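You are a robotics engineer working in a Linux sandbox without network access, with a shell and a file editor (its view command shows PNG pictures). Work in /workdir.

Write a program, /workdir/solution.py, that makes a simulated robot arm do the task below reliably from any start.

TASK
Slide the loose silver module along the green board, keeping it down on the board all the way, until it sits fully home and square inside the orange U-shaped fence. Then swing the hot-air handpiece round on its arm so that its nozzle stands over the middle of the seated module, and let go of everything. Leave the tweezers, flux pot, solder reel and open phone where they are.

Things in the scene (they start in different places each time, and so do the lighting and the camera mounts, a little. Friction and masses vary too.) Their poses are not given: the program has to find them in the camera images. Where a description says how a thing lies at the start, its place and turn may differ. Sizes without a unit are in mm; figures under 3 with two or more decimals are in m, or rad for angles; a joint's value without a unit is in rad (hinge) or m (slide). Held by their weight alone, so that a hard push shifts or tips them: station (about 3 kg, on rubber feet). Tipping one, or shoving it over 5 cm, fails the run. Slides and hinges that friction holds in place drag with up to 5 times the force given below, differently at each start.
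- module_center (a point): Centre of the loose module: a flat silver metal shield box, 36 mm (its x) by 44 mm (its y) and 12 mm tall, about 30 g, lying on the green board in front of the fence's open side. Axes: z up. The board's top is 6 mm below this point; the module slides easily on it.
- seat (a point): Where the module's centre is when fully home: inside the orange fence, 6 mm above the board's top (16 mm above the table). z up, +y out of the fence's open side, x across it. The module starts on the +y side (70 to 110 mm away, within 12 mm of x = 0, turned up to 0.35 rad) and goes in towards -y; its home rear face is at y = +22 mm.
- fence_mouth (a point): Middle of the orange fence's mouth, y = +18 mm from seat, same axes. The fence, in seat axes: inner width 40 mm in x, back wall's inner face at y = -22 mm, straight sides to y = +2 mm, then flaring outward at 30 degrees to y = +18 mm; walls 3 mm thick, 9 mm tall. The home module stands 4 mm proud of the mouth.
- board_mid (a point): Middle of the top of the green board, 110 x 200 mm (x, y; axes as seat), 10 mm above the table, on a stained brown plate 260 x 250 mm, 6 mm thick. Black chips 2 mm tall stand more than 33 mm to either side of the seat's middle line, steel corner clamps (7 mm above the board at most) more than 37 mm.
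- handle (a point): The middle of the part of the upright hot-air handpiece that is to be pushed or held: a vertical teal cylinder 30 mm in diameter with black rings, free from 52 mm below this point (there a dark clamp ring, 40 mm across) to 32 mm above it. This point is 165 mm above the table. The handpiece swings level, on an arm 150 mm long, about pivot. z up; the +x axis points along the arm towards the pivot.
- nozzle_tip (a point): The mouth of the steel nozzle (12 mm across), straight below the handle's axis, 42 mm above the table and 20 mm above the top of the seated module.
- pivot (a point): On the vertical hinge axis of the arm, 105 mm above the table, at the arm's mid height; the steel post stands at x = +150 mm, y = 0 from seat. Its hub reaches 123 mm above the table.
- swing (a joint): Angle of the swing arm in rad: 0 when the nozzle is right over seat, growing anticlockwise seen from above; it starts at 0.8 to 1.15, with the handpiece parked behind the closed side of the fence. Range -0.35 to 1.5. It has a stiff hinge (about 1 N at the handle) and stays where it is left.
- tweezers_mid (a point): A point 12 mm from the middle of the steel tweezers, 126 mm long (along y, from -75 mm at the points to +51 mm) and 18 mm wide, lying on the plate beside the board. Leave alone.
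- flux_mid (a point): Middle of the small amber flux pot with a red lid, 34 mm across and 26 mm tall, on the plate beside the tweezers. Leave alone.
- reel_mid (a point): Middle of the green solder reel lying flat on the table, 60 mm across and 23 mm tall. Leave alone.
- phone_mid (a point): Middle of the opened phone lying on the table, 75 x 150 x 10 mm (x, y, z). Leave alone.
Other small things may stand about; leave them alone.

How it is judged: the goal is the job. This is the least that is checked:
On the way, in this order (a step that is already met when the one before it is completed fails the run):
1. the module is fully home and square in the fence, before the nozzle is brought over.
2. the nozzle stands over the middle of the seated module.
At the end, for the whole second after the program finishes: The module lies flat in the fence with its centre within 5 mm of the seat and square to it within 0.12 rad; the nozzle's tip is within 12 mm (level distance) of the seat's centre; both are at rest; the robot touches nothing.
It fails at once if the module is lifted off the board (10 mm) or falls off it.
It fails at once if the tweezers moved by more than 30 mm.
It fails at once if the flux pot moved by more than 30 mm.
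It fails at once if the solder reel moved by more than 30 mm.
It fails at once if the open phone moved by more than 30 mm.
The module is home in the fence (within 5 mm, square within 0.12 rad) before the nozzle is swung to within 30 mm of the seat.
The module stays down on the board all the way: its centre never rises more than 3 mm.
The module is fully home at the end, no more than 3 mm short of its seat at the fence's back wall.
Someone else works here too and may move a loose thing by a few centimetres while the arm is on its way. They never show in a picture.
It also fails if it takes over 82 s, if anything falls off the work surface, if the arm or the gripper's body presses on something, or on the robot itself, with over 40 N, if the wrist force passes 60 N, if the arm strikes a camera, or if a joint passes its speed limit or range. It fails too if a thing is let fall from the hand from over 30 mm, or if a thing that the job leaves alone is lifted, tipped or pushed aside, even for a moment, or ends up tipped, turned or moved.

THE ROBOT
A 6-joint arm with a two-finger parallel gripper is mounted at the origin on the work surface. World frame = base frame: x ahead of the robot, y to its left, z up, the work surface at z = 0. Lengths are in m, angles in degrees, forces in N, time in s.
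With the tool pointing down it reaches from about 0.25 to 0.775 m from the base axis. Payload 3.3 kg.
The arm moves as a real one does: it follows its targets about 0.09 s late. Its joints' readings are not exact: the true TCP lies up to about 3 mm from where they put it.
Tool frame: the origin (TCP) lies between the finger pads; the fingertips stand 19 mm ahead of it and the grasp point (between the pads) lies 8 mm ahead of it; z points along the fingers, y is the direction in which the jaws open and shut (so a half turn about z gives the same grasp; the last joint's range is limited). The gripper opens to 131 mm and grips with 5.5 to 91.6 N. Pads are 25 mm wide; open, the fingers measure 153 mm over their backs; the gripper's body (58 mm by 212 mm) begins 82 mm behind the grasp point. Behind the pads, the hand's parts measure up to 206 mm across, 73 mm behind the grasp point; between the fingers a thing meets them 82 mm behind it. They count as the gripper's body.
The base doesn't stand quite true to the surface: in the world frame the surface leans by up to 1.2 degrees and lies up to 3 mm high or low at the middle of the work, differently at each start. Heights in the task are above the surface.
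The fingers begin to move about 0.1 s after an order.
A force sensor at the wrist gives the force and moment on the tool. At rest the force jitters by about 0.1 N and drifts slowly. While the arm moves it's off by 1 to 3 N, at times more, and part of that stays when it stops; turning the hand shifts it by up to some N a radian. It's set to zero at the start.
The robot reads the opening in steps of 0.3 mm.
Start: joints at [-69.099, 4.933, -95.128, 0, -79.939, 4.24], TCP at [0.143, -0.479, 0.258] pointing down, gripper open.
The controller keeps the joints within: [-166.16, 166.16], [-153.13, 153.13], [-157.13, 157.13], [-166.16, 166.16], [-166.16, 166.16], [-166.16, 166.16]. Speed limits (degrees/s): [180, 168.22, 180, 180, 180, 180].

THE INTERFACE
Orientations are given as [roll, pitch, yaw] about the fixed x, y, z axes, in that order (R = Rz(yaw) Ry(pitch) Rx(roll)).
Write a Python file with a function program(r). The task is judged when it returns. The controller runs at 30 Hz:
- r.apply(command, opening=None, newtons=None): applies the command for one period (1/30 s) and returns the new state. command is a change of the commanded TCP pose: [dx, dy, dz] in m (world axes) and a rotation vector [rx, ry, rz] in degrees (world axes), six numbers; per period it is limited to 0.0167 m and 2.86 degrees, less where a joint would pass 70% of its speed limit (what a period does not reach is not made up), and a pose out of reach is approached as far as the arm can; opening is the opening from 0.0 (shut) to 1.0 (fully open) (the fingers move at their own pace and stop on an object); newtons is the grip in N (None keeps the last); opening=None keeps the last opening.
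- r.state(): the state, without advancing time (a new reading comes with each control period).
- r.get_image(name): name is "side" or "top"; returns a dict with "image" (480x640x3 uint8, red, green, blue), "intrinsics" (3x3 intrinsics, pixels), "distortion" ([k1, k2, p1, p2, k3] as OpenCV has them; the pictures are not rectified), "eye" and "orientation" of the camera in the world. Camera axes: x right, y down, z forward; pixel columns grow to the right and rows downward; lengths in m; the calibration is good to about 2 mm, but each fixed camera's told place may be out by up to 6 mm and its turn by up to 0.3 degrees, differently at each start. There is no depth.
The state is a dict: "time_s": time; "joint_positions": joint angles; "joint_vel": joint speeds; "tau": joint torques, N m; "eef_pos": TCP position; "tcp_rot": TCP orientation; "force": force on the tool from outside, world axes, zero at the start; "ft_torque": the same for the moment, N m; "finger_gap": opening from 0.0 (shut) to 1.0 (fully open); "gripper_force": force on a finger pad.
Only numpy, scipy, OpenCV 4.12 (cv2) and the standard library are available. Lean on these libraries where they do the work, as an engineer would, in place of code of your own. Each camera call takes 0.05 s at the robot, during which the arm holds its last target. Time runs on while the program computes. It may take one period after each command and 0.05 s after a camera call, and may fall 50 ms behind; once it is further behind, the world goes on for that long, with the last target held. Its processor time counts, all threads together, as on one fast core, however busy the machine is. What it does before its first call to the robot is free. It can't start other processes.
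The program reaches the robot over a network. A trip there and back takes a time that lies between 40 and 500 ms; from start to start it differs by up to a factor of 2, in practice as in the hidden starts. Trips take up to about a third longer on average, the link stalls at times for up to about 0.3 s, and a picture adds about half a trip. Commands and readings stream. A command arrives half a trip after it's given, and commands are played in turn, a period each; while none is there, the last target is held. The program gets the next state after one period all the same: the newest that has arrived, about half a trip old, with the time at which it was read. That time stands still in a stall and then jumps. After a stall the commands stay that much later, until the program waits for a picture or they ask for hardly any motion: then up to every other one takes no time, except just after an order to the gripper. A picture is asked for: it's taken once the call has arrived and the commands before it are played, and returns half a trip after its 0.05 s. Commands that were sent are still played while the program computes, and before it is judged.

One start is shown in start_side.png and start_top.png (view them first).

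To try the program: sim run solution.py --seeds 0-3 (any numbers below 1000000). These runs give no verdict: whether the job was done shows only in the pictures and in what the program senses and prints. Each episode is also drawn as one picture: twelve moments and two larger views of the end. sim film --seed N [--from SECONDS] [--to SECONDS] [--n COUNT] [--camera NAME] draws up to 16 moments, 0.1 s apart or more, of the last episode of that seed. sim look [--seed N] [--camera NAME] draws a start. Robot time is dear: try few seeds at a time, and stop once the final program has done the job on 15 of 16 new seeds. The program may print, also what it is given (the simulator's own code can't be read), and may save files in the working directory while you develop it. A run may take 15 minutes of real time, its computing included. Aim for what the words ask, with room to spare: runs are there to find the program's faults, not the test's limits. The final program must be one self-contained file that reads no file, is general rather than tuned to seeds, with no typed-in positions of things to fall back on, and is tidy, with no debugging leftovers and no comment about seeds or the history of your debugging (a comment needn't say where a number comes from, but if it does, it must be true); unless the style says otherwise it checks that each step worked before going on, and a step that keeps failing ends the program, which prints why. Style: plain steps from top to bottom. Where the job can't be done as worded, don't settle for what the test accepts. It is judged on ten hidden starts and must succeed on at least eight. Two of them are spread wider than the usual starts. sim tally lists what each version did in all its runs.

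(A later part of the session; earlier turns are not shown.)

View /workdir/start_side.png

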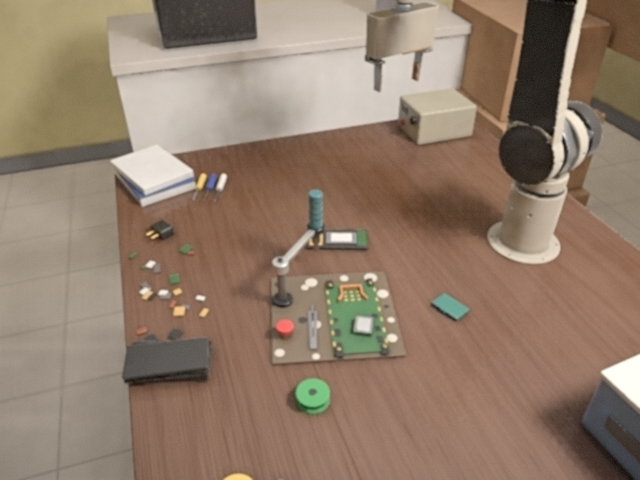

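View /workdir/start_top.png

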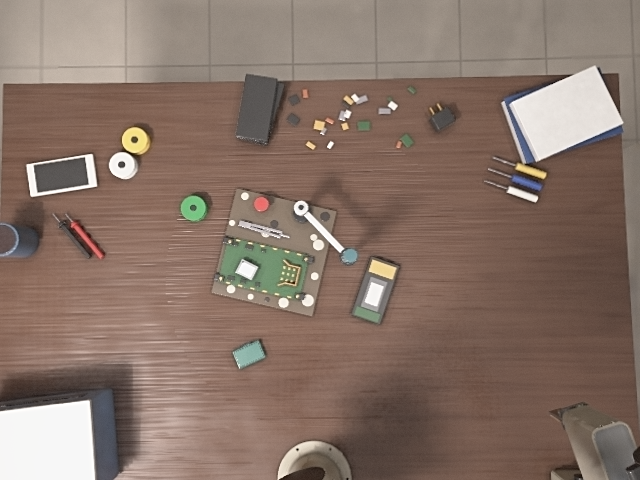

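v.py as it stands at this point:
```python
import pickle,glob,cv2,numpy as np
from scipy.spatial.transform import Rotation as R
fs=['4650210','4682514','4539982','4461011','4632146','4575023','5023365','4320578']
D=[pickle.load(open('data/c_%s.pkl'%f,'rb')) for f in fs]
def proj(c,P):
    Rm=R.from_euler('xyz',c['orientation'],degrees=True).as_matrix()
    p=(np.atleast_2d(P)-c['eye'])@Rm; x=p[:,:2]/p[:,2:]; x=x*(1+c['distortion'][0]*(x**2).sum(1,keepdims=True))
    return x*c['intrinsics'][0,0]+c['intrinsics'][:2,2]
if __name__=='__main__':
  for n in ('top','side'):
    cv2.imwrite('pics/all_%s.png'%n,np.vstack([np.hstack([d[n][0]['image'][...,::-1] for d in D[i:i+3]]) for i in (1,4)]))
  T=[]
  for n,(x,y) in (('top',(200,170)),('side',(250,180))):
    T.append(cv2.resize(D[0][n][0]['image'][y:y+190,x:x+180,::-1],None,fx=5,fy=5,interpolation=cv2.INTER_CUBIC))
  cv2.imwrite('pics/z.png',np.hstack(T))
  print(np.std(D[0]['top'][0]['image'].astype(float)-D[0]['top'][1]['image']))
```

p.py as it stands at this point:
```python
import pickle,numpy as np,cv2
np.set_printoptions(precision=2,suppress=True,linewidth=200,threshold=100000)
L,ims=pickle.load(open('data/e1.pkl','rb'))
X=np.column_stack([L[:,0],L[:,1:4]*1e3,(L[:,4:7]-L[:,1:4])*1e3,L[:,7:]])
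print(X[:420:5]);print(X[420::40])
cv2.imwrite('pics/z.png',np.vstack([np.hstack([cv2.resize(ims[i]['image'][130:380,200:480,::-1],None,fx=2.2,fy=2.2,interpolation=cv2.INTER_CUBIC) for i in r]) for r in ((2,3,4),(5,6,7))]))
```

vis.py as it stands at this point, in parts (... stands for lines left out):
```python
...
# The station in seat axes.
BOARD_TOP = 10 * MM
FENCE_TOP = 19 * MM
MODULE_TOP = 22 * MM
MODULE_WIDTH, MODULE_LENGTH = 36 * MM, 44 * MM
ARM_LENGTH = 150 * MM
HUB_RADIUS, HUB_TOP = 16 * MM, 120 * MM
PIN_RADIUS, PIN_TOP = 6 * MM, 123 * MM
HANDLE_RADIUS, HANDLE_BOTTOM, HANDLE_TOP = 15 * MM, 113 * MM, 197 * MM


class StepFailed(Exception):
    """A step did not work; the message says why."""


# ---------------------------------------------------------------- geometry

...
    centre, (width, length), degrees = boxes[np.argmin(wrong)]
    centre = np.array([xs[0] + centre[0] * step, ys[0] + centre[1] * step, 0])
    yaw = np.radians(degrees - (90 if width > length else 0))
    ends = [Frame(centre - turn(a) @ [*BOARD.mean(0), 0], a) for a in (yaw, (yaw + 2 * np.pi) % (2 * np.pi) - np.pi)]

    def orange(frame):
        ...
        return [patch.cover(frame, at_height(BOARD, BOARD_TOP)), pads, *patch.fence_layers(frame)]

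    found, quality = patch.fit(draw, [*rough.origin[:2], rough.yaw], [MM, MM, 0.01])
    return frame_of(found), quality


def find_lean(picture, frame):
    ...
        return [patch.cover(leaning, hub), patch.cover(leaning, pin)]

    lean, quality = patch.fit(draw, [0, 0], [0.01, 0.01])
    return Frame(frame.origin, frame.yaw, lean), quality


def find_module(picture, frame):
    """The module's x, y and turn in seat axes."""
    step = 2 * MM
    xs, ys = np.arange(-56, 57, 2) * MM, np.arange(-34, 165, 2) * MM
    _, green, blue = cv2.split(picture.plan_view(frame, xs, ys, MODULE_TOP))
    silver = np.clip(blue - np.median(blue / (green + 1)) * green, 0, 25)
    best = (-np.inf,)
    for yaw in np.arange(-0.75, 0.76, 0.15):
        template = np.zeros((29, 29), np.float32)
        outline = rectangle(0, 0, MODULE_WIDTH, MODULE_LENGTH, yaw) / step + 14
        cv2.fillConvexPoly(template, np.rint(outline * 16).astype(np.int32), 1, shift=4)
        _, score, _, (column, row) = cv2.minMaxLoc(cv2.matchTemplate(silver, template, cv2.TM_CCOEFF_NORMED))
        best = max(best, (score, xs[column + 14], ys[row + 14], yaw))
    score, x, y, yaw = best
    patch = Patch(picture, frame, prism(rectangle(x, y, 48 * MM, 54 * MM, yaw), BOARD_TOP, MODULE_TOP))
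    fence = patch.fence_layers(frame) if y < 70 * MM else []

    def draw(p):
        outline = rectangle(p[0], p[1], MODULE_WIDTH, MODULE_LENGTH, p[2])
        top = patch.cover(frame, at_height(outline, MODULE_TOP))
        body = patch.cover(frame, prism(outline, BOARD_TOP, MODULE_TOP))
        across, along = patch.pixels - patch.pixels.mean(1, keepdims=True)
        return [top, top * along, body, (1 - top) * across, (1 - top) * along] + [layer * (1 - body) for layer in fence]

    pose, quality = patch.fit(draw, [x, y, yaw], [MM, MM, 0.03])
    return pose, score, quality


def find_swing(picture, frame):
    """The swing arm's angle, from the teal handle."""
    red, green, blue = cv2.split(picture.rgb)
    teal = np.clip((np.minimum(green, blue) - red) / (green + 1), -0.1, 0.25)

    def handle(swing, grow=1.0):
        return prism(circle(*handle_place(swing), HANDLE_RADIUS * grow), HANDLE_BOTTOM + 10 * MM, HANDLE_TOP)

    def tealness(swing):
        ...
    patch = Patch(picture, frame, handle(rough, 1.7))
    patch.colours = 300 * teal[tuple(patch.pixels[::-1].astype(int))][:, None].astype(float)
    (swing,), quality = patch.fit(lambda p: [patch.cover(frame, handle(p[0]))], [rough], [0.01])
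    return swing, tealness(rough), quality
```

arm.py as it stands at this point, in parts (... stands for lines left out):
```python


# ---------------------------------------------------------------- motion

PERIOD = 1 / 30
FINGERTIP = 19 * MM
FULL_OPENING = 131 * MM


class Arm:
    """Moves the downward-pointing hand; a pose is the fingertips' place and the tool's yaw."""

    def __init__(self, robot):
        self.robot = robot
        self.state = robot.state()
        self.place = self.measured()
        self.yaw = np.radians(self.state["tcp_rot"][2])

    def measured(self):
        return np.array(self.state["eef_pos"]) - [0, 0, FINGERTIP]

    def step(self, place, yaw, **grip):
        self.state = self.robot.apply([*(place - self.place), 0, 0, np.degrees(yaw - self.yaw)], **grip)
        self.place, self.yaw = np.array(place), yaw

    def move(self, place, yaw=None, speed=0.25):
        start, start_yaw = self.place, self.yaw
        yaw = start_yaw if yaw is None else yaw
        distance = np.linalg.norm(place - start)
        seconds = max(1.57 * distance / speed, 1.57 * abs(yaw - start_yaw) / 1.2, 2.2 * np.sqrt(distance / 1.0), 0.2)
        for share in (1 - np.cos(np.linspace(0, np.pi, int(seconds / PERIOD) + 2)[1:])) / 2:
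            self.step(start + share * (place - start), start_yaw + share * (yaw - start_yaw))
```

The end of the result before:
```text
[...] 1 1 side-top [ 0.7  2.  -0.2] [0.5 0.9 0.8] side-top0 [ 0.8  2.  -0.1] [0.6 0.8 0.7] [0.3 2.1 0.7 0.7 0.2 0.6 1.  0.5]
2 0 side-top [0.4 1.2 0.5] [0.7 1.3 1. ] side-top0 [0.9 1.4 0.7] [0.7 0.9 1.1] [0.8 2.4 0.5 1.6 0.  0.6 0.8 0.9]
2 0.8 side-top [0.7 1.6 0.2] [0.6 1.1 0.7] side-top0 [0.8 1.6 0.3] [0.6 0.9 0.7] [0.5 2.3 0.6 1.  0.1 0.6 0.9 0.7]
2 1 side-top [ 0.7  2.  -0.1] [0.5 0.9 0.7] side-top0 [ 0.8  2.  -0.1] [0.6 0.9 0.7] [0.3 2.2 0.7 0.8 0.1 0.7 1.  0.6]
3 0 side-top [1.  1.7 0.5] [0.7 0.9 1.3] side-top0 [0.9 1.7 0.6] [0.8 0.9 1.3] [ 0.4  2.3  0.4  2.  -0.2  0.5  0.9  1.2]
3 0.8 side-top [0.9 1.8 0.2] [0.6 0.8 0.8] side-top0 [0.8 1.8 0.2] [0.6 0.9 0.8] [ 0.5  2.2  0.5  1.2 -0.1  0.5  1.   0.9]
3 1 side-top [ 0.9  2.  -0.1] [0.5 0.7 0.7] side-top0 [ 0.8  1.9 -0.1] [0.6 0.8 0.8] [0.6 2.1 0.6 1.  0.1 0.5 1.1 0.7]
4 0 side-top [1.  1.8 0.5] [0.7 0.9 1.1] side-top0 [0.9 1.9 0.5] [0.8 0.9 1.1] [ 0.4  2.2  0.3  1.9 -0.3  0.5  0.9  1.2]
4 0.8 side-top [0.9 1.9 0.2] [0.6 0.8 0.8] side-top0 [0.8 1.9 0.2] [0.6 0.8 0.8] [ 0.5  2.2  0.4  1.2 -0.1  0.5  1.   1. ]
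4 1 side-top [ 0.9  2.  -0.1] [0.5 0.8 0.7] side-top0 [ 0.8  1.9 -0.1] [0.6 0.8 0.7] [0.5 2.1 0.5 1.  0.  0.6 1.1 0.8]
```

```bash
cd /workdir; python3 - <<'E'
s=open('vis.py').read()
a=s.index('def find_module'); 
s=s[:a]+'''def find_module(picture, frame):
    """The module's x, y and turn in seat axes."""
    step, half = 2 * MM, 14
    xs, ys = np.arange(-64, 65, 2) * MM, np.arange(-34, 171, 2) * MM
    plan = picture.plan_view(frame, xs, ys, MODULE_RIM)
    board = np.median(plan.reshape(-1, 3), 0)
    silver = np.clip(plan[..., 2] - plan[..., 1] * board[2] / board[1], 0, 25)
    matches = []
    for yaw in np.arange(-0.75, 0.76, 0.15):
        template = np.zeros((2 * half + 1,) * 2, np.float32)
        outline = rectangle(0, 0, MODULE_WIDTH, MODULE_LENGTH, yaw) / step + half
        cv2.fillConvexPoly(template, np.rint(outline * 16).astype(np.int32), 1, shift=4)
        _, score, _, (column, row) = cv2.minMaxLoc(cv2.matchTemplate(silver, template, cv2.TM_CCOEFF_NORMED))
        matches.append((score, xs[column + half], ys[row + half], yaw))
    score, x, y, yaw = max(matches)

    patch = Patch(picture, frame, prism(rectangle(x, y, 48 * MM, 54 * MM, yaw), BOARD_TOP, MODULE_TOP))
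    # Shadows only scale the board's colour, so taking most of that colour out subdues them.
    patch.colours = 3 * (patch.colours - 0.8 * np.outer(patch.colours @ board, board) / (board @ board))
    fence = patch.fence_layers(frame)

    def draw(p):
        outline = rectangle(p[0], p[1], MODULE_WIDTH, MODULE_LENGTH, p[2])
        top = patch.cover(frame, at_height(outline, MODULE_RIM))
        body = patch.cover(frame, prism(outline, BOARD_TOP, MODULE_RIM))
        return [top, body] + [layer * (1 - body) for layer in fence]

    pose, quality = patch.fit(draw, [x, y, yaw], [MM, MM, 0.03])
    dbg("module", pose * [1e3, 1e3, 57.3], score, quality)  #DBG
    if quality < 0.5:
        raise StepFailed("the module is not to be seen on the board")
    return pose


'''+s[s.index('def find_swing'):]
s=s.replace("MODULE_TOP = 22 * MM\n","MODULE_TOP = 22 * MM\nMODULE_RIM = 20.5 * MM  # the height at which the two cameras agree on the module's outline\n")
s=s.replace("    return frame_of(found), quality\n",'''    dbg("station", found * [1e3, 1e3, 57.3], quality)  #DBG
    if quality < 0.25:
        raise StepFailed("the fence is not to be seen on the green board")
    return frame_of(found)
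''')
s=s.replace("    return Frame(frame.origin, frame.yaw, lean), quality\n",'''    dbg("lean", lean * 57.3, quality)  #DBG
    if quality < 0.4:
        return frame
    return Frame(frame.origin, frame.yaw, lean * MAX_LEAN / max(np.linalg.norm(lean), MAX_LEAN))
''').replace("    return swing, tealness(rough), quality\n",'''    dbg("swing", swing * 150, quality)  #DBG
    if quality < 0.3:
        raise StepFailed("the teal handle is not to be seen")
    return swing
''').replace("\n\n\nclass StepFailed","\nMAX_LEAN = np.radians(1.2)\n\n\nclass StepFailed")
s=s.replace("(yaw, (yaw + 2 * np.pi) % (2 * np.pi) - np.pi)]","(yaw, yaw + np.pi)]")
s=s.replace("    patch = patch\n","")
s+='''

# ---------------------------------------------------------------- motion

PERIOD = 1 / 30
FINGERTIP = 19 * MM  # ahead of the TCP
FINGER_WIDTH = 25 * MM
FULL_OPENING = 131 * MM
GRIP_FORCE = 8.0


class Arm:
    """Moves the downward-pointing hand. Its pose is the fingertips' place and the tool's yaw."""

    def __init__(self, robot):
        self.robot = robot
        self.state = robot.state()
        self.place = self.measured_place()
        self.yaw = np.radians(self.state["tcp_rot"][2])
        self.gap = self.measured_gap()

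    def measured_place(self):
        return np.array(self.state["eef_pos"]) - [0, 0, FINGERTIP]

    def measured_gap(self):
        return self.state["finger_gap"] * FULL_OPENING

    def step(self, place, yaw):
        command = [*(place - self.place), 0, 0, np.degrees(yaw - self.yaw)]
        self.state = self.robot.apply(command, opening=min(self.gap / FULL_OPENING, 1.0), newtons=GRIP_FORCE)
        self.place, self.yaw = np.array(place), yaw
        log(self)  #DBG

    def hold(self, seconds):
        for _ in range(round(seconds / PERIOD)):
            self.step(self.place, self.yaw)

    def look(self, camera):
        self.hold(0.15)
        return Picture(keep(self.robot.get_image(camera)))

    def yaw_for(self, jaws, place):
        """The tool yaw that has the jaws open along a direction, with the last joint nearest mid range."""
        bearing = np.arctan2(place[1], place[0])
        return bearing + (jaws - bearing) % np.pi - np.pi / 2

    def move(self, place, yaw=None, speed=0.3):
        """A straight, smooth move; it returns once the commands are sent."""
        start, start_yaw = self.place, self.yaw
        yaw = start_yaw if yaw is None else yaw
        distance, angle = np.linalg.norm(place - start), abs(yaw - start_yaw)
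        seconds = max(np.pi / 2 * distance / speed, 2.5 * np.sqrt(distance), 1.3 * angle, np.sqrt(angle))
        for share in eased(seconds):
            self.step(start + share * (place - start), start_yaw + share * (yaw - start_yaw))

    def settle(self):
        """Waits until the readings show the arm at rest at its target."""
        for _ in range(round(3 / PERIOD)):
            self.hold(PERIOD)
            there = np.linalg.norm(self.measured_place() - self.place) < 2.5 * MM
            if there and np.abs(self.state["joint_vel"]).max() < 0.5:
                return
        raise StepFailed("the arm does not reach its target")

    def set_gap(self, gap, speed=0.15):
        """Moves the jaws at a limited speed."""
        for self.gap in np.linspace(self.gap, gap, int(abs(gap - self.gap) / speed / PERIOD) + 2)[1:]:
            self.hold(PERIOD)

    def await_gap(self):
        """Whether the jaws get to the gap that was ordered."""
        for _ in range(round(1.5 / PERIOD)):
            if abs(self.measured_gap() - self.gap) < 1 * MM:
                return True
            self.hold(PERIOD)
        return False

    def feel(self, place, speed, lead, newtons=5.0):
        """Moves towards a place until something resists. Returns where that was, or None if nothing did.

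        The target never runs more than `lead` ahead of the latest reading, so however slow the
        link is, the hand cannot press further than that into what it meets.
        """
        self.settle()
        rest = np.array(self.state["force"])
        direction = (place - self.place) / np.linalg.norm(place - self.place)
        for _ in range(round(20 / PERIOD)):
            reached = self.measured_place()
            if (rest - self.state["force"]) @ direction > newtons:
                dbg("contact", reached * 1e3, (self.place - reached) * 1e3, self.state["force"] - rest)  #DBG
                self.step(self.place - direction * ((self.place - reached) @ direction + 1 * MM), self.yaw)
                return reached
            if (place - reached) @ direction < 1.5 * MM:
                return None
            room = min(lead - (self.place - reached) @ direction, (place - self.place) @ direction)
            self.step(self.place + direction * np.clip(room, 0, speed * PERIOD), self.yaw)
        raise StepFailed("the arm does not follow its commands")


def eased(seconds):
    """Shares from just over 0 to 1, one for each period, that start and end gently."""
    return (1 - np.cos(np.linspace(0, np.pi, int(seconds / PERIOD) + 3)[1:])) / 2


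# ---------------------------------------------------------------- the job

# Fingertip heights above the table.
TRAVEL_HEIGHT = 230 * MM
HOVER_HEIGHT = 65 * MM  # the side camera sees the module under the hand
CLEAR_HEIGHT = MODULE_TOP + 10 * MM
WORK_HEIGHT = BOARD_TOP + 5 * MM  # above the chips
HANDLE_HEIGHT = 155 * MM

PUSH_GAP = 10 * MM
PUSH_REACH = (MODULE_LENGTH + FINGER_WIDTH) / 2  # from the pushing hand's middle to the module's
TRIES = 3


class Station:
    """Seat axes as each camera sees them, and as the arm finds them (refined by contact)."""

    def __init__(self, top, side):
        self.top = find_lean(top, find_station(top, search_station(top)))
        rough = search_station(side)
        self.side = find_station(side, Frame(rough.origin, rough.yaw, self.top.lean))
        if np.linalg.norm(self.top.to_world([0, 0, 0]) - self.side.to_world([0, 0, 0])) > 35 * MM:
            raise StepFailed("the two cameras disagree on where the fence is")
        self.arm = Frame((self.top.origin + self.side.origin) / 2, self.top.yaw, self.top.lean)

    def at(self, x, y, z):
        return self.arm.to_world([x, y, z])

    def shift(self, x=0.0, y=0.0, z=0.0):
        dbg("shift", np.array([x, y, z]) * 1e3)  #DBG
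        self.arm.origin = self.at(x, y, z)


def change_height(arm, station, z):
    x, y, _ = station.arm.from_world(arm.place)
    arm.move(station.at(x, y, z))


def look_at_module(arm, station):
    return find_module(arm.look("side"), station.side)


def touch_module_top(arm, station):
    """Finds the station's height by touching the top of the module."""
    for _ in range(TRIES):
        x, y, _ = look_at_module(arm, station)
        arm.move(station.at(x, y, CLEAR_HEIGHT))
        contact = arm.feel(station.at(x, y, MODULE_TOP - 9 * MM), speed=8 * MM, lead=2.5 * MM)
        change_height(arm, station, HOVER_HEIGHT)
        if contact is not None and np.hypot(*(look_at_module(arm, station)[:2] - [x, y])) < 8 * MM:
            station.shift(z=station.arm.from_world(contact)[2] - MODULE_TOP)
            return
    raise StepFailed("the fingers do not find the top of the module")


def lower_to_board(arm, station, x, y, yaw):
    """Brings the fingertips down beside the module. False if they land on something."""
    arm.move(station.at(x, y, MODULE_TOP + 4 * MM), yaw)
    return arm.feel(station.at(x, y, WORK_HEIGHT), speed=15 * MM, lead=4 * MM) is None


def line_up_module(arm, station, square):
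    """Slides the module square onto the fence's middle line and returns its pose there.

    The jaws only cage it, so they cannot lift it. Where it ends up also tells how far the arm's
    idea of the middle line is out.
    """
    wide, caged = MODULE_WIDTH + 26 * MM, MODULE_WIDTH + 0.8 * MM
    for _ in range(TRIES + 1):
        arm.set_gap(wide)
        x, y, twist = look_at_module(arm, station)
        # Keep the fingers away from the fence and the clamps by taking the module off its middle.
        along = np.clip(np.clip(y, 55 * MM, 108 * MM) - y, -10 * MM, 10 * MM)
        hand_x, hand_y, _ = turn(twist) @ [0, along, 0] + [x, y, 0]
        arm.move(station.at(hand_x, hand_y, 45 * MM), square + twist)
        held = lower_to_board(arm, station, hand_x, hand_y, square + twist)
        if held:
            arm.set_gap(caged, speed=30 * MM)
            held = arm.await_gap()
            dbg("gap", arm.measured_gap() * 1e3, arm.state["gripper_force"])  #DBG
        if held:
            arm.move(station.at(0, hand_y, WORK_HEIGHT), square, speed=25 * MM)
            arm.hold(0.3)
        arm.set_gap(MODULE_WIDTH + 14 * MM)
        arm.hold(0.2)
        change_height(arm, station, HOVER_HEIGHT)
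        if held:
            x, y, twist = look_at_module(arm, station)
            if abs(x) < 15 * MM and abs(twist) < 0.1:
                station.shift(x=-x)
                if abs(x) < 4 * MM:
                    return x, y
    raise StepFailed("the module cannot be lined up with the fence")


def push_module_home(arm, station, square, x, y):
    """Pushes the module's rear face with both fingers until the back wall stops it."""
    arm.set_gap(PUSH_GAP)
    behind = y + PUSH_REACH + 13 * MM
    arm.move(station.at(x, behind, 40 * MM), square)
    if not lower_to_board(arm, station, x, behind, square):
        return None
    arm.move(station.at(x, y + PUSH_REACH, WORK_HEIGHT), speed=30 * MM)
    arm.move(station.at(0, min(y - 5 * MM, 35 * MM) + PUSH_REACH, WORK_HEIGHT), speed=40 * MM)
    arm.move(station.at(0, min(y - 6 * MM, 12 * MM) + PUSH_REACH, WORK_HEIGHT), speed=30 * MM)
    contact = arm.feel(station.at(0, PUSH_REACH - 14 * MM, WORK_HEIGHT), speed=6 * MM, lead=2.2 * MM, newtons=4.0)
    arm.move(arm.place + station.arm.axes @ [0, 10 * MM, 0])
    return contact


def swing_handle(arm, station, start):
    """Cages the handle between the jaws and leads it along its arc to the seat."""
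    wide, play = 2 * HANDLE_RADIUS + 36 * MM, 1.5 * MM
    end = -np.sign(start) * play / ARM_LENGTH
    yaw = arm.yaw_for(station.arm.yaw + np.pi / 2, station.at(0, 0, 0))
    arm.gap = wide
    arm.move(station.at(*handle_place(start), TRAVEL_HEIGHT), yaw + start)
    arm.move(station.at(*handle_place(start), HANDLE_TOP + 5 * MM))
    free = arm.feel(station.at(*handle_place(start), HANDLE_TOP - 8 * MM), speed=20 * MM, lead=4 * MM) is None
    if free:
        arm.move(station.at(*handle_place(start), HANDLE_HEIGHT))
        arm.set_gap(2 * (HANDLE_RADIUS + play), speed=50 * MM)
        arm.hold(0.2)
        rest = np.array(arm.state["force"])
        for share in eased(1 + 3.5 * abs(start)):
            swing = start + share * (end - start)
            arm.step(station.at(*handle_place(swing), HANDLE_HEIGHT), yaw + swing)
            if np.linalg.norm(arm.state["force"] - rest) > 15:
                break
        arm.hold(0.4)
        arm.set_gap(wide)
        arm.hold(0.2)
    change_height(arm, station, TRAVEL_HEIGHT)


def is_home(module):
    x, y, twist = module
    return abs(x) < 4 * MM and abs(y) < 2.5 * MM and abs(twist) < 0.11


def do_job(arm):
    # 1. Find the station, the module and the handle.
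    top, side = arm.look("top"), arm.look("side")
    station = Station(top, side)
    x, y, _ = find_module(top, station.top)
    swing = find_swing(top, station.top)
    square = arm.yaw_for(station.arm.yaw, station.at(x, y, 0))
    parking = station.at(0, 0, TRAVEL_HEIGHT) + [-0.1, 0, 0]
    parking[1] = station.arm.origin[1] - 0.22

    # 2. Go over the module and measure the station's height on it.
    arm.gap = PUSH_GAP
    arm.move(station.at(x, y, TRAVEL_HEIGHT), square, speed=0.4)
    arm.move(station.at(x, y, HOVER_HEIGHT))
    touch_module_top(arm, station)

    # 3. Line the module up, push it home and check that it is there.
    x, y = line_up_module(arm, station, square)
    for _ in range(TRIES):
        contact = push_module_home(arm, station, square, x, y)
        change_height(arm, station, TRAVEL_HEIGHT)
        module = look_at_module(arm, station)
        if contact is not None and is_home(module):
            station.shift(y=station.arm.from_world(contact)[1] - PUSH_REACH)
            break
        x, y, _ = module
        arm.move(station.at(x, y, HOVER_HEIGHT))
        if y > 40 * MM:
            x, y = line_up_module(arm, station, square)
    else:
        raise StepFailed("the module does not go home in the fence")

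    # 4. Swing the nozzle over the seat, step aside and check that it is there.
    for _ in range(TRIES):
        swing_handle(arm, station, swing)
        arm.move(parking)
        top = arm.look("top")
        swing = find_swing(top, station.top)
        find_station(top, station.top); look_at_module(arm, station)  #DBG
        if abs(swing) * ARM_LENGTH < 5 * MM:
            return
    raise StepFailed("the nozzle does not come to stand over the seat")


def program(r):
    try:
        do_job(Arm(r))
        print("Done: the module is home and the nozzle stands over it.")
    except StepFailed as reason:
        print(f"Stopped: {reason}.")
    save(r)  #DBG
'''
open('src.py','w').write(s)
E
cat > dbg.txt <<'E'

import pickle
np.set_printoptions(precision=2,suppress=True,linewidth=200)
LOG=[];IMS=[]
def dbg(*a): print('%.1f'%(LOG[-1][0] if LOG else 0),*[np.round(x,2) if not isinstance(x,str) else x for x in a])
def log(arm):
    s=arm.state; LOG.append([s['time_s'],*arm.place,*arm.measured_place(),*s['force'],s['finger_gap']*131,s['gripper_force'],np.degrees(arm.yaw),s['joint_positions'][5]])
def keep(x): IMS.append(x); return x
def save(r): pickle.dump((np.array(LOG),IMS),open('data/r_%d.pkl'%int(IMS[0]['eye'][0]*1e7),'wb')); print('file',int(IMS[0]['eye'][0]*1e7))
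E
cat > mk.sh <<'E'
cat src.py dbg.txt > dev.py
grep -v '#DBG' src.py | sed 's/keep(self.robot.get_image(camera))/self.robot.get_image(camera)/' > solution.py
E
sh mk.sh; sim run dev.py --seeds 0
```

```text
seed 0: ran (39.89 s, 0.39 s of it while the program computed)
  peaks (forces smoothed over 0.04 s; joint_speed as a share of its limit): {'wrist_N': 14.31, 'joint_speed': 0.29}
  printed:
    0.4 station [472.2   42.41 -16.81] 0.58
    0.4 lean [0.85 0.06] 0.84
    0.4 station [465.25  39.95 -16.52] 0.65
    0.4 module [  7.4  106.77   9.23] 0.95 0.93
    0.4 swing 148.24 0.92
    5.4 module [  7.68 107.77  10.1 ] 0.94 0.93
    7.5 contact [507.28 141.72  25.53] [-0.02  0.07 -1.7 ] [-1.08  0.19  8.67]
    8.2 module [  7.75 107.56  10.35] 0.93 0.93
    8.2 shift [0.   0.   2.08]
    8.9 module [  7.95 107.86  10.62] 0.93 0.93
    12.0 gap 37.75 0.02
    13.9 module [  1.58 107.4    0.97] 0.95 0.94
    13.9 shift [-1.58  0.    0.  ]
    24.3 contact [476.58  70.94  18.13] [-0.77 -1.15 -0.64] [0.28 7.43 0.32]
    26.0 module [ 0.14  0.89 -0.35] 0.88 0.88
    26.0 shift [ 0.   -3.49  0.  ]
    38.3 swing -0.27 0.86
    38.3 station [472.27  42.83 -16.84] 0.17
    Stopped: the fence is not to be seen on the green board.
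    file 4650210
seed 0 drawn, picture: /workdir/pics/film_10_0.png
1 run
```

View /workdir/pics/film_10_0.png

```bash
cd /workdir; cat > p.py <<'E'
import pickle,numpy as np,cv2,sys
np.set_printoptions(precision=2,suppress=True,linewidth=200,threshold=100000)
L,ims=pickle.load(open('data/r_%s.pkl'%sys.argv[1],'rb'))
X=np.column_stack([L[:,0],L[:,1:4]*1e3,(L[:,4:7]-L[:,1:4])*1e3,L[:,7:]])
for a in sys.argv[2:]:
    t0,t1,n=map(float,a.split(':')); print(X[(X[:,0]>t0)&(X[:,0]<t1)][::int(n)])
import v
T=[]
for c in ims[1:]:
    u,w=v.proj(c,[np.median(L[:,1]),L[L[:,3]<.03,2].mean()-.02 if (L[:,3]<.03).any() else 0,.05])[0].astype(int)
    T.append(cv2.resize(cv2.getRectSubPix(c['image'],(160,160),(int(u),int(w)))[...,::-1],None,fx=3,fy=3,interpolation=cv2.INTER_CUBIC))
T+=[T[0]*0]*(-len(T)%4)
cv2.imwrite('pics/z.png',np.vstack([np.hstack(T[i:i+4]) for i in range(0,len(T),4)]))
E
python3 p.py 4650210 7:7.9:1 10:13.3:5 15:25:8 24:24.8:1 29:36:8
```

View /workdir/pics/z.png

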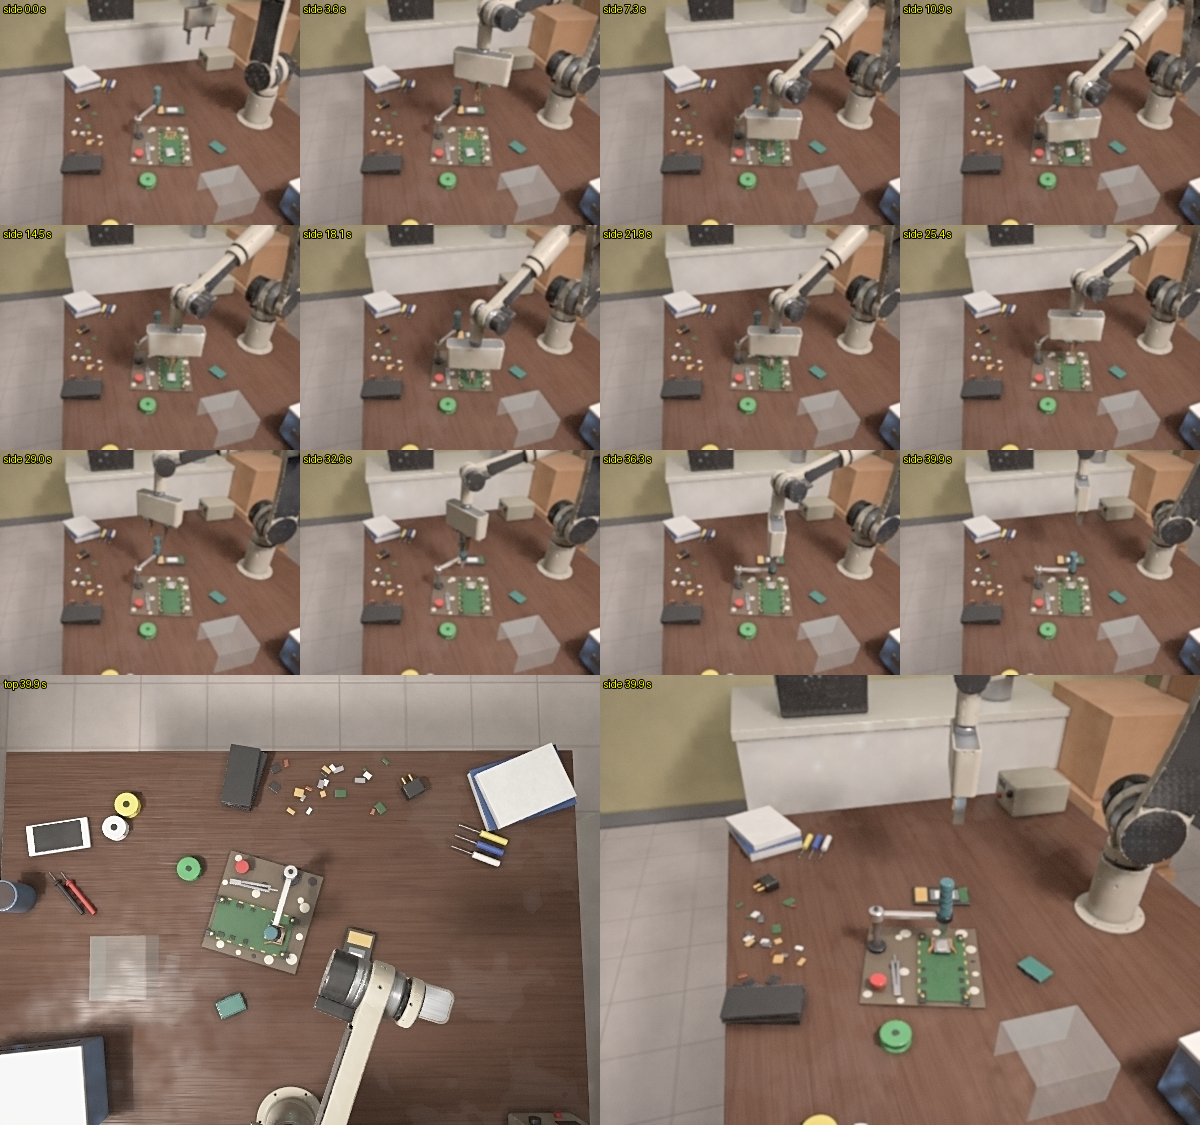

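```text
[[  7.01 507.27 141.72  28.09   0.3   -0.16   1.98  -5.1   -9.81   0.31   9.89   0.    73.19 -53.59]
 [  7.04 507.27 141.73  27.82   0.27  -0.18   1.91  -5.05  -9.69   0.21   9.89   0.    73.19 -53.58]
 [  7.07 507.27 141.73  27.56   0.23  -0.19   1.91  -5.15  -9.73   0.21   9.89   0.    73.19 -53.58]
 [  7.1  507.27 141.74  27.29   0.18  -0.22   1.84  -5.01  -9.41   0.23   9.89   0.    73.19 -53.58]
 [  7.14 507.27 141.74  27.02   0.13  -0.24   1.71  -5.07  -9.55   0.51   9.89   0.    73.19 -53.58]
 [  7.17 507.27 141.74  26.76   0.1   -0.25   1.68  -5.27  -9.38   0.1    9.89   0.    73.19 -53.58]
 [  7.21 507.27 141.75  26.49   0.09  -0.26   1.65  -5.21  -9.59   0.18   9.89   0.    73.19 -53.58]
 [  7.24 507.27 141.75  26.22   0.08  -0.26   1.63  -4.84  -9.44  -0.15   9.89   0.    73.19 -53.58]
 [  7.28 507.26 141.76  25.96   0.08  -0.27   1.62  -4.97  -9.65  -0.18   9.89   0.    73.19 -53.58]
 [  7.31 507.26 141.76  25.69   0.08  -0.28   1.61  -4.82  -9.63   0.02   9.89   0.    73.19 -53.58]
 [  7.34 507.26 141.76  25.42   0.07  -0.28   1.61  -4.66 -10.13   0.06   9.89   0.    73.19 -53.58]
 [  7.38 507.26 141.77  25.16   0.05  -0.22   1.6   -4.62  -9.67   0.02   9.89   0.    73.19 -53.58]
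 [  7.41 507.26 141.77  24.89   0.03  -0.16   1.59  -5.25  -9.6    0.24   9.89   0.    73.19 -53.58]
 [  7.44 507.26 141.78  24.62   0.01  -0.11   1.59  -5.23  -9.46  -0.1    9.89   0.    73.19 -53.58]
 [  7.47 507.26 141.78  24.36   0.    -0.09   1.59  -4.99  -9.56  -0.08   9.89   0.    73.19 -53.58]
 [  7.5  507.26 141.78  24.09   0.    -0.08   1.66  -4.97  -9.8    0.11   9.89   0.    73.19 -53.58]
 [  7.54 507.26 141.79  23.82   0.02  -0.07   1.7   -6.38  -9.39   8.79   9.89   4.35  73.19 -53.58]
 [  7.58 507.27 141.75  26.53   0.01  -0.03  -1.05  -6.45  -9.64  12.32   9.89   6.15  73.19 -53.58]
 [  7.61 507.27 141.74  26.91   0.02  -0.02  -1.44  -7.54 -10.16  13.2    9.89   6.59  73.19 -53.58]
 [  7.64 507.27 141.72  28.05   0.03   0.    -2.58  -7.88 -10.21  14.36   9.89   7.14  73.19 -53.58]
 [  7.67 507.27 141.7   29.89   0.03   0.03  -4.43  -7.97 -10.27  14.26   9.89   7.07  73.19 -53.58]
 [  7.7  507.27 141.66  32.37   0.02   0.07  -6.91  -8.   -10.36  14.25   9.89   7.04  73.19 -53.58]
 [  7.73 507.28 141.62  35.4    0.02   0.11  -9.93  -7.87 -10.22  14.28   9.89   7.04  73.19 -53.58]
 [  7.78 507.28 141.56  38.85  -0.02   0.15 -13.26  -4.27  -9.51   3.17   9.89   1.7   73.19 -53.58]
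 [  7.81 507.28 141.51  42.59  -0.39   0.08 -16.56  -3.94  -9.18  -0.95   9.89   0.    73.19 -53.58]
 [  7.83 507.29 141.45  46.49  -1.07  -0.1  -19.76  -4.52  -9.11  -0.87   9.89   0.    73.19 -53.58]
 [  7.88 507.29 141.39  50.38  -2.7   -0.62 -21.53  -5.24  -9.01  -1.15   9.89   0.    73.19 -53.58]]
[[ 10.03 507.55 141.71  29.53  -0.38  -0.75   1.95  -4.36  -9.4   -1.73  62.01   0.    83.81 -64.24]
 [ 10.19 507.55 141.72  28.53  -0.75  -0.9    0.12  -3.91  -9.92   0.42  62.01   0.    83.81 -64.24]
 [ 10.37 507.54 141.76  26.03   0.25  -0.58   2.61  -4.33 -10.6   -0.04  62.01   0.    83.81 -64.24]
 [ 10.53 507.54 141.8   23.64   0.8   -0.42   3.36  -3.99 -10.4    0.33  62.01   0.    83.81 -64.24]
 [ 10.7  507.54 141.83  21.14   0.26  -0.65   2.7   -3.74 -10.51   0.43  62.01   0.    83.81 -64.24]
 [ 10.87 507.54 141.87  18.64   0.26  -0.8    2.55  -4.44 -10.55   0.12  62.01   0.    83.81 -64.22]
 [ 11.03 507.54 141.87  18.53   0.13  -0.84   0.37  -4.16 -10.59  -0.06  62.01   0.    83.81 -64.2 ]
 [ 11.2  507.54 141.87  18.53   0.05  -0.87   0.19  -4.17 -10.33   0.04  60.82   0.    83.81 -64.2 ]
 [ 11.37 507.54 141.87  18.53   0.02  -0.76   0.19  -4.45 -10.39   0.07  56.02   0.    83.81 -64.2 ]
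 [ 11.53 507.54 141.87  18.53  -0.07  -0.45   0.18  -4.27 -10.45  -0.1   51.53   0.    83.81 -64.2 ]
 [ 11.69 507.54 141.87  18.53  -0.1   -0.35   0.18  -4.41 -10.33   0.16  46.74   0.    83.81 -64.2 ]
 [ 11.87 507.54 141.87  18.53  -0.1   -0.33   0.19  -4.37 -10.48   0.19  41.64   0.    83.81 -64.19]
 [ 12.03 507.46 141.89  18.53  -0.03  -0.35   0.19  -4.2  -10.44  -0.    37.15   0.04  83.71 -64.19]
 [ 12.2  505.19 142.58  18.54   2.19  -0.97   0.15  -3.96 -10.6    0.79  36.85   0.    80.53 -63.74]
 [ 12.37 501.62 143.66  18.56   2.7   -1.48  -1.64  -4.24  -9.77  -0.55  36.85   0.05  75.55 -60.05]
 [ 12.53 499.93 144.17  18.57   0.61  -0.99  -1.82  -5.    -8.7    0.43  36.85   0.03  73.19 -55.14]
 [ 12.7  499.93 144.17  18.57  -0.71  -0.47  -1.31  -5.07  -9.9   -0.07  36.85   0.    73.19 -53.15]
 [ 12.87 499.93 144.17  18.57  -0.28  -0.32  -0.39  -5.06  -9.74   0.07  36.85   0.    73.19 -53.05]
 [ 13.03 499.93 144.17  18.57  -0.04  -0.23   0.16  -4.92  -9.75   0.18  38.65   0.    73.19 -53.05]
 [ 13.2  499.93 144.15  20.08   0.04  -0.18  -1.15  -4.88  -9.64   0.15  49.43   0.    73.19 -53.05]]
[[ 15.02 513.56 188.85  42.88  -1.01  -2.17   1.61  -5.36  -9.55  -1.     9.89   0.    73.19 -49.35]
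 [ 15.28 513.54 189.03  30.22   3.01   1.3    9.23  -4.47  -9.18   0.55   9.89   0.    73.19 -49.14]
 [ 15.55 513.54 189.04  29.72   0.18   0.04   0.61  -5.03  -9.91   0.05   9.89   0.    73.19 -49.13]
 [ 15.81 513.54 189.1   25.73   0.48   0.24   3.62  -5.03  -9.8    0.31   9.89   0.    73.19 -49.13]
 [ 16.07 513.53 189.16  21.84   0.03  -0.02   2.88  -4.91  -9.75   0.33   9.89   0.    73.19 -49.13]
 [ 16.35 513.53 189.2   19.22  -0.    -0.08   1.24  -5.    -9.84   0.16   9.89   0.    73.19 -49.12]
 [ 16.62 512.43 185.56  19.17   0.92   3.48   0.18  -4.86  -9.69   0.31   9.89   0.    73.19 -49.12]
 [ 16.88 510.42 178.9   19.07   0.07   5.63  -2.15  -4.52  -9.8   -0.06   9.89   0.    73.19 -49.5 ]
 [ 17.14 509.74 176.66  19.04   0.19   1.26   0.06  -4.86  -9.31   0.36   9.89   0.    73.19 -50.03]
 [ 17.42 509.05 174.53  19.01   0.55   1.37   0.36  -5.12  -9.62  -0.36   9.89   0.    73.19 -50.23]
 [ 17.68 507.48 169.73  18.94   0.96   2.8    0.41  -5.5   -9.09  -0.11   9.89   0.04  73.19 -50.51]
 [ 17.95 505.18 162.66  18.84   1.35   3.92   0.47  -5.09  -8.76   0.38   9.89   0.04  73.19 -51.02]
 [ 18.22 502.33 153.91  18.71   1.63   4.75   0.51  -5.35 -10.11   0.     9.89   0.04  73.19 -51.71]
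 [ 18.48 499.16 144.19  18.57   1.78   5.18   0.52  -5.04  -9.82  -0.28   9.89   0.06  73.19 -52.54]
 [ 18.75 495.94 134.32  18.43   1.76   5.15   0.51  -4.92  -9.68   0.55   9.89   0.06  73.19 -53.44]
 [ 19.02 492.94 125.12  18.3    1.61   4.69   0.5   -4.99  -9.93  -0.17   9.89   0.05  73.19 -54.34]
 [ 19.28 490.4  117.34  18.18   1.33   3.83   0.48  -5.52  -9.48  -0.04   9.89   0.06  73.19 -55.17]
 [ 19.55 488.54 111.63  18.1    0.94   2.64   0.47  -4.98  -9.63  -0.2    9.89   0.06  73.19 -55.84]
 [ 19.82 487.51 108.47  18.05   0.48   1.21   0.45  -5.21  -9.76   0.38   9.89   0.05  73.19 -56.29]
 [ 20.08 487.23 107.57  18.04   0.15   0.21   0.43  -5.14  -9.42   0.16   9.89   0.06  73.19 -56.48]
 [ 20.35 486.05 103.66  17.98   0.85   2.55   0.41  -5.04  -9.36   0.1    9.89   0.06  73.19 -56.66]
 [ 20.62 484.    96.9   17.89   1.17   3.7    0.46  -4.65  -9.42  -0.19   9.89   0.04  73.19 -57.21]
 [ 20.88 481.96  90.14  17.79   1.06   3.28   0.48  -4.88  -9.7    0.05   9.89   0.04  73.19 -57.94]
 [ 21.15 480.78  86.23  17.73   0.52   1.43   0.47  -4.75  -9.32   0.2    9.89   0.05  73.19 -58.53]
 [ 21.42 480.56  85.51  17.72   0.14   0.18   0.44  -5.12  -9.3    0.21   9.89   0.05  73.19 -58.75]
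 [ 21.68 480.1   83.98  17.7    0.25   0.71   0.38  -4.89  -9.19  -0.08   9.89   0.05  73.19 -58.86]
 [ 21.95 479.64  82.45  17.68   0.26   0.65   0.42  -5.01  -9.43   0.04   9.89   0.03  73.19 -59.02]
 [ 22.15 479.18  80.91  17.66   0.38   1.04   0.43  -5.17  -9.33  -0.22   9.89   0.03  73.19 -59.14]
 [ 22.48 478.71  79.38  17.63   0.59   1.65   0.46  -5.09  -9.54   0.19   9.89   0.04  73.19 -59.25]
 [ 22.75 478.25  77.85  17.61   0.54   1.61   0.45  -4.95  -9.38  -0.08   9.89   0.03  73.19 -59.41]
 [ 23.02 477.79  76.32  17.59   0.57   1.61   0.45  -5.18  -9.34   0.26   9.89   0.04  73.19 -59.57]
 [ 23.28 477.33  74.79  17.57   0.57   1.62   0.45  -5.16  -9.6    0.14   9.89   0.05  73.19 -59.73]
 [ 23.55 476.86  73.26  17.54   0.57   1.62   0.45  -4.83  -9.31   0.3    9.89   0.05  73.19 -59.9 ]
 [ 23.81 476.4   71.73  17.52   0.59   1.67   0.45  -4.87  -9.39   0.11   9.89   0.06  73.19 -60.06]
 [ 24.06 475.94  70.19  17.5    0.63   1.66   0.45  -5.05  -9.41  -0.22   9.89   0.05  73.19 -60.21]
 [ 24.34 476.49  72.02  17.53   0.12  -1.11   0.64  -4.73  -2.11   0.63   9.89   3.79  73.19 -60.38]
 [ 24.62 479.29  81.3   17.66  -2.51 -10.52   0.69  -4.09   0.11   0.54   9.89   4.69  73.19 -60.36]
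 [ 24.88 479.4   81.3   37.1    0.65  -2.   -18.23  -4.53  -8.73   0.2    9.89   0.    73.19 -59.32]]
[[ 24.01 476.05  70.58  17.51   0.6    1.57   0.46  -5.31  -9.47   0.21   9.89   0.05  73.19 -60.18]
 [ 24.05 476.    70.39  17.5    0.59   1.52   0.45  -5.02  -9.23  -0.16   9.89   0.05  73.19 -60.21]
 [ 24.06 475.94  70.19  17.5    0.63   1.66   0.45  -5.05  -9.41  -0.22   9.89   0.05  73.19 -60.21]
 [ 24.06 475.88  70.    17.5    0.69   1.85   0.46  -5.05  -9.41  -0.22   9.89   0.05  73.19 -60.21]
 [ 24.06 475.82  69.81  17.49   0.75   2.04   0.46  -5.05  -9.41  -0.22   9.89   0.05  73.19 -60.21]
 [ 24.06 475.82  69.79  17.49   0.76   2.06   0.46  -5.05  -9.41  -0.22   9.89   0.05  73.19 -60.21]
 [ 24.06 475.82  69.79  17.49   0.76   2.06   0.46  -5.05  -9.41  -0.22   9.89   0.05  73.19 -60.21]
 [ 24.06 475.82  69.79  17.49   0.76   2.06   0.46  -5.05  -9.41  -0.22   9.89   0.05  73.19 -60.21]
 [ 24.06 475.82  69.79  17.49   0.76   2.06   0.46  -5.05  -9.41  -0.22   9.89   0.05  73.19 -60.21]
 [ 24.32 475.82  69.79  17.49   0.77   1.15   0.64  -4.79  -2.17   0.49   9.89   3.57  73.19 -60.37]
 [ 24.34 476.49  72.02  17.53   0.12  -1.11   0.64  -4.73  -2.11   0.63   9.89   3.79  73.19 -60.38]
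 [ 24.38 476.58  72.31  17.53   0.07  -1.42   0.69  -4.77  -2.     0.28   9.89   3.75  73.19 -60.39]
 [ 24.41 476.83  73.14  17.54  -0.18  -2.26   0.7   -4.76  -1.16   0.52   9.89   4.    73.19 -60.4 ]
 [ 24.44 477.21  74.41  17.56  -0.54  -3.57   0.7   -4.82  -0.08   0.69   9.89   4.63  73.19 -60.42]
 [ 24.48 477.68  75.98  17.58  -0.97  -5.18   0.71  -4.57   1.3    0.39   9.89   5.29  73.19 -60.44]
 [ 24.52 478.19  77.64  17.61  -1.42  -6.87   0.72  -4.71   1.25   0.83   9.89   5.33  73.19 -60.45]
 [ 24.55 478.66  79.2   17.63  -1.87  -8.43   0.73  -4.25   1.01   0.66   9.89   5.16  73.19 -60.45]
 [ 24.58 479.04  80.47  17.65  -2.26  -9.71   0.71  -4.34   1.08   0.81   9.89   5.19  73.19 -60.44]
 [ 24.62 479.29  81.3   17.66  -2.51 -10.52   0.69  -4.09   0.11   0.54   9.89   4.69  73.19 -60.36]
 [ 24.65 479.38  81.59  17.66  -2.64 -10.67   0.68  -4.45  -4.74   0.24   9.89   2.48  73.19 -60.27]
 [ 24.68 479.38  81.59  18.07  -2.74 -10.37   0.26  -5.34  -9.82   0.1    9.89   0.02  73.19 -60.16]
 [ 24.72 479.38  81.57  19.3   -2.75  -9.66  -0.94  -6.1  -10.56  -0.21   9.89   0.    73.19 -60.01]
 [ 24.75 479.38  81.54  21.33  -2.41  -8.43  -2.87  -6.03 -10.48  -0.26   9.89   0.    73.19 -59.84]
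 [ 24.78 479.39  81.5   24.15  -1.71  -6.79  -5.54  -6.08  -9.95   0.2    9.89   0.    73.19 -59.67]]
[[  29.04  494.8  -103.99  192.48    0.16   -0.8     3.15   -6.48   -6.72    0.24   65.91    0.     39.82  -47.52]
 [  29.31  494.79 -103.94  189.      0.16   -0.42    3.6    -6.99   -6.84    0.72   65.91    0.     39.82  -47.51]
 [  29.57  494.79 -103.86  183.29   -0.09   -0.39    5.91   -6.84   -6.8    -0.05   65.91    0.     39.82  -47.51]
 [  29.84  494.76 -103.49  158.17    0.55   -0.47   17.96   -6.61   -6.42    0.24   65.91    0.     39.82  -47.49]
 [  30.11  494.75 -103.44  154.92   -0.98   -0.03   -0.87   -6.98   -6.99   -0.65   65.91    0.     39.82  -47.45]
 [  30.37  494.75 -103.44  154.92   -0.77   -0.05   -0.97   -6.7    -6.71    0.42   56.92    0.     39.82  -47.45]
 [  30.64  494.75 -103.44  154.92   -0.77   -0.05   -0.97   -6.55   -6.67    0.22   48.83    0.     39.82  -47.45]
 [  30.91  494.64 -103.3   154.92   -0.65   -0.19   -0.97   -6.75   -6.68    0.27   35.65    0.     39.75  -47.45]
 [  31.18  493.21 -101.55  154.95    0.92   -1.95   -0.32   -6.58   -6.52    0.09   32.95    0.     38.88  -47.4 ]
 [  31.44  490.28  -97.8   155.01    4.72   -4.46    1.6    -6.79   -6.95    0.38   32.95    0.     37.07  -46.53]
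 [  31.71  486.14  -92.04  155.1     6.6    -6.9     1.87   -4.47   -7.82    2.21   32.95    1.35   34.35  -44.49]
 [  31.82  481.18  -84.29  155.22    9.21  -12.49    1.13   -3.36   -7.73    2.5    32.95    1.35   30.84  -43.34]
 [  32.24  475.91  -74.68  155.37    6.16  -11.      0.37   -4.11   -7.44    2.15   32.95    1.35   26.65  -37.11]
 [  32.51  470.83  -63.42  155.54    5.93  -12.92    0.3    -3.89   -6.86    2.37   32.95    1.36   21.93  -31.97]
 [  32.77  466.4   -50.85  155.73    5.17  -14.48    0.25   -3.76   -6.95    2.91   32.95    1.35   16.84  -26.05]
 [  33.04  463.01  -37.43  155.93    3.96  -15.5     0.2    -3.81   -6.65    1.39   32.95    1.34   11.55  -19.52]
 [  33.31  460.86  -23.73  156.14    2.49  -15.91    0.16   -3.6    -5.64    1.24   32.95    1.33    6.25  -12.63]
 [  33.58  460.    -10.35  156.34    0.97  -15.64    0.11   -3.57   -5.84    1.54   32.95    1.34    1.13   -5.63]
 [  33.84  460.28    2.16  156.52   -0.38  -14.71    0.07   -4.1    -6.13    2.35   32.95    1.39   -3.65    1.22]
 [  34.1   461.4    13.26  156.69   -1.51  -13.56   -0.02   -4.39   -5.7     3.11   32.95    1.35   -7.92    7.44]
 [  34.38  462.99   22.55  156.82   -3.25  -11.25   -0.17   -3.96   -5.26    0.82   32.95    1.3   -11.52   13.37]
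 [  34.64  464.64   29.74  156.93   -4.36   -8.99   -0.13   -6.12   -4.73   -1.4    32.95    1.41  -14.34   18.24]
 [  34.91  465.98   34.62  157.     -2.25   -6.03   -0.07   -9.28   -3.71   -0.37   32.95    1.58  -16.27   22.07]
 [  35.17  466.72   37.09  157.03   -1.16   -3.2     0.07   -8.58   -4.28   -1.27   32.95    1.56  -17.26   24.74]
 [  35.44  466.82   37.4   157.04   -0.16   -0.68    0.28   -8.45   -4.13   -2.23   32.95    1.51  -17.38   26.18]
 [  35.71  466.82   37.4   157.04    0.1    -0.16    0.39   -7.84   -4.06   -2.51   32.95    1.49  -17.38   26.46]
 [  35.97  466.82   37.4   157.04    0.65    0.04    0.87   -4.92   -1.68    0.36   42.54    0.    -17.38   26.46]]
```

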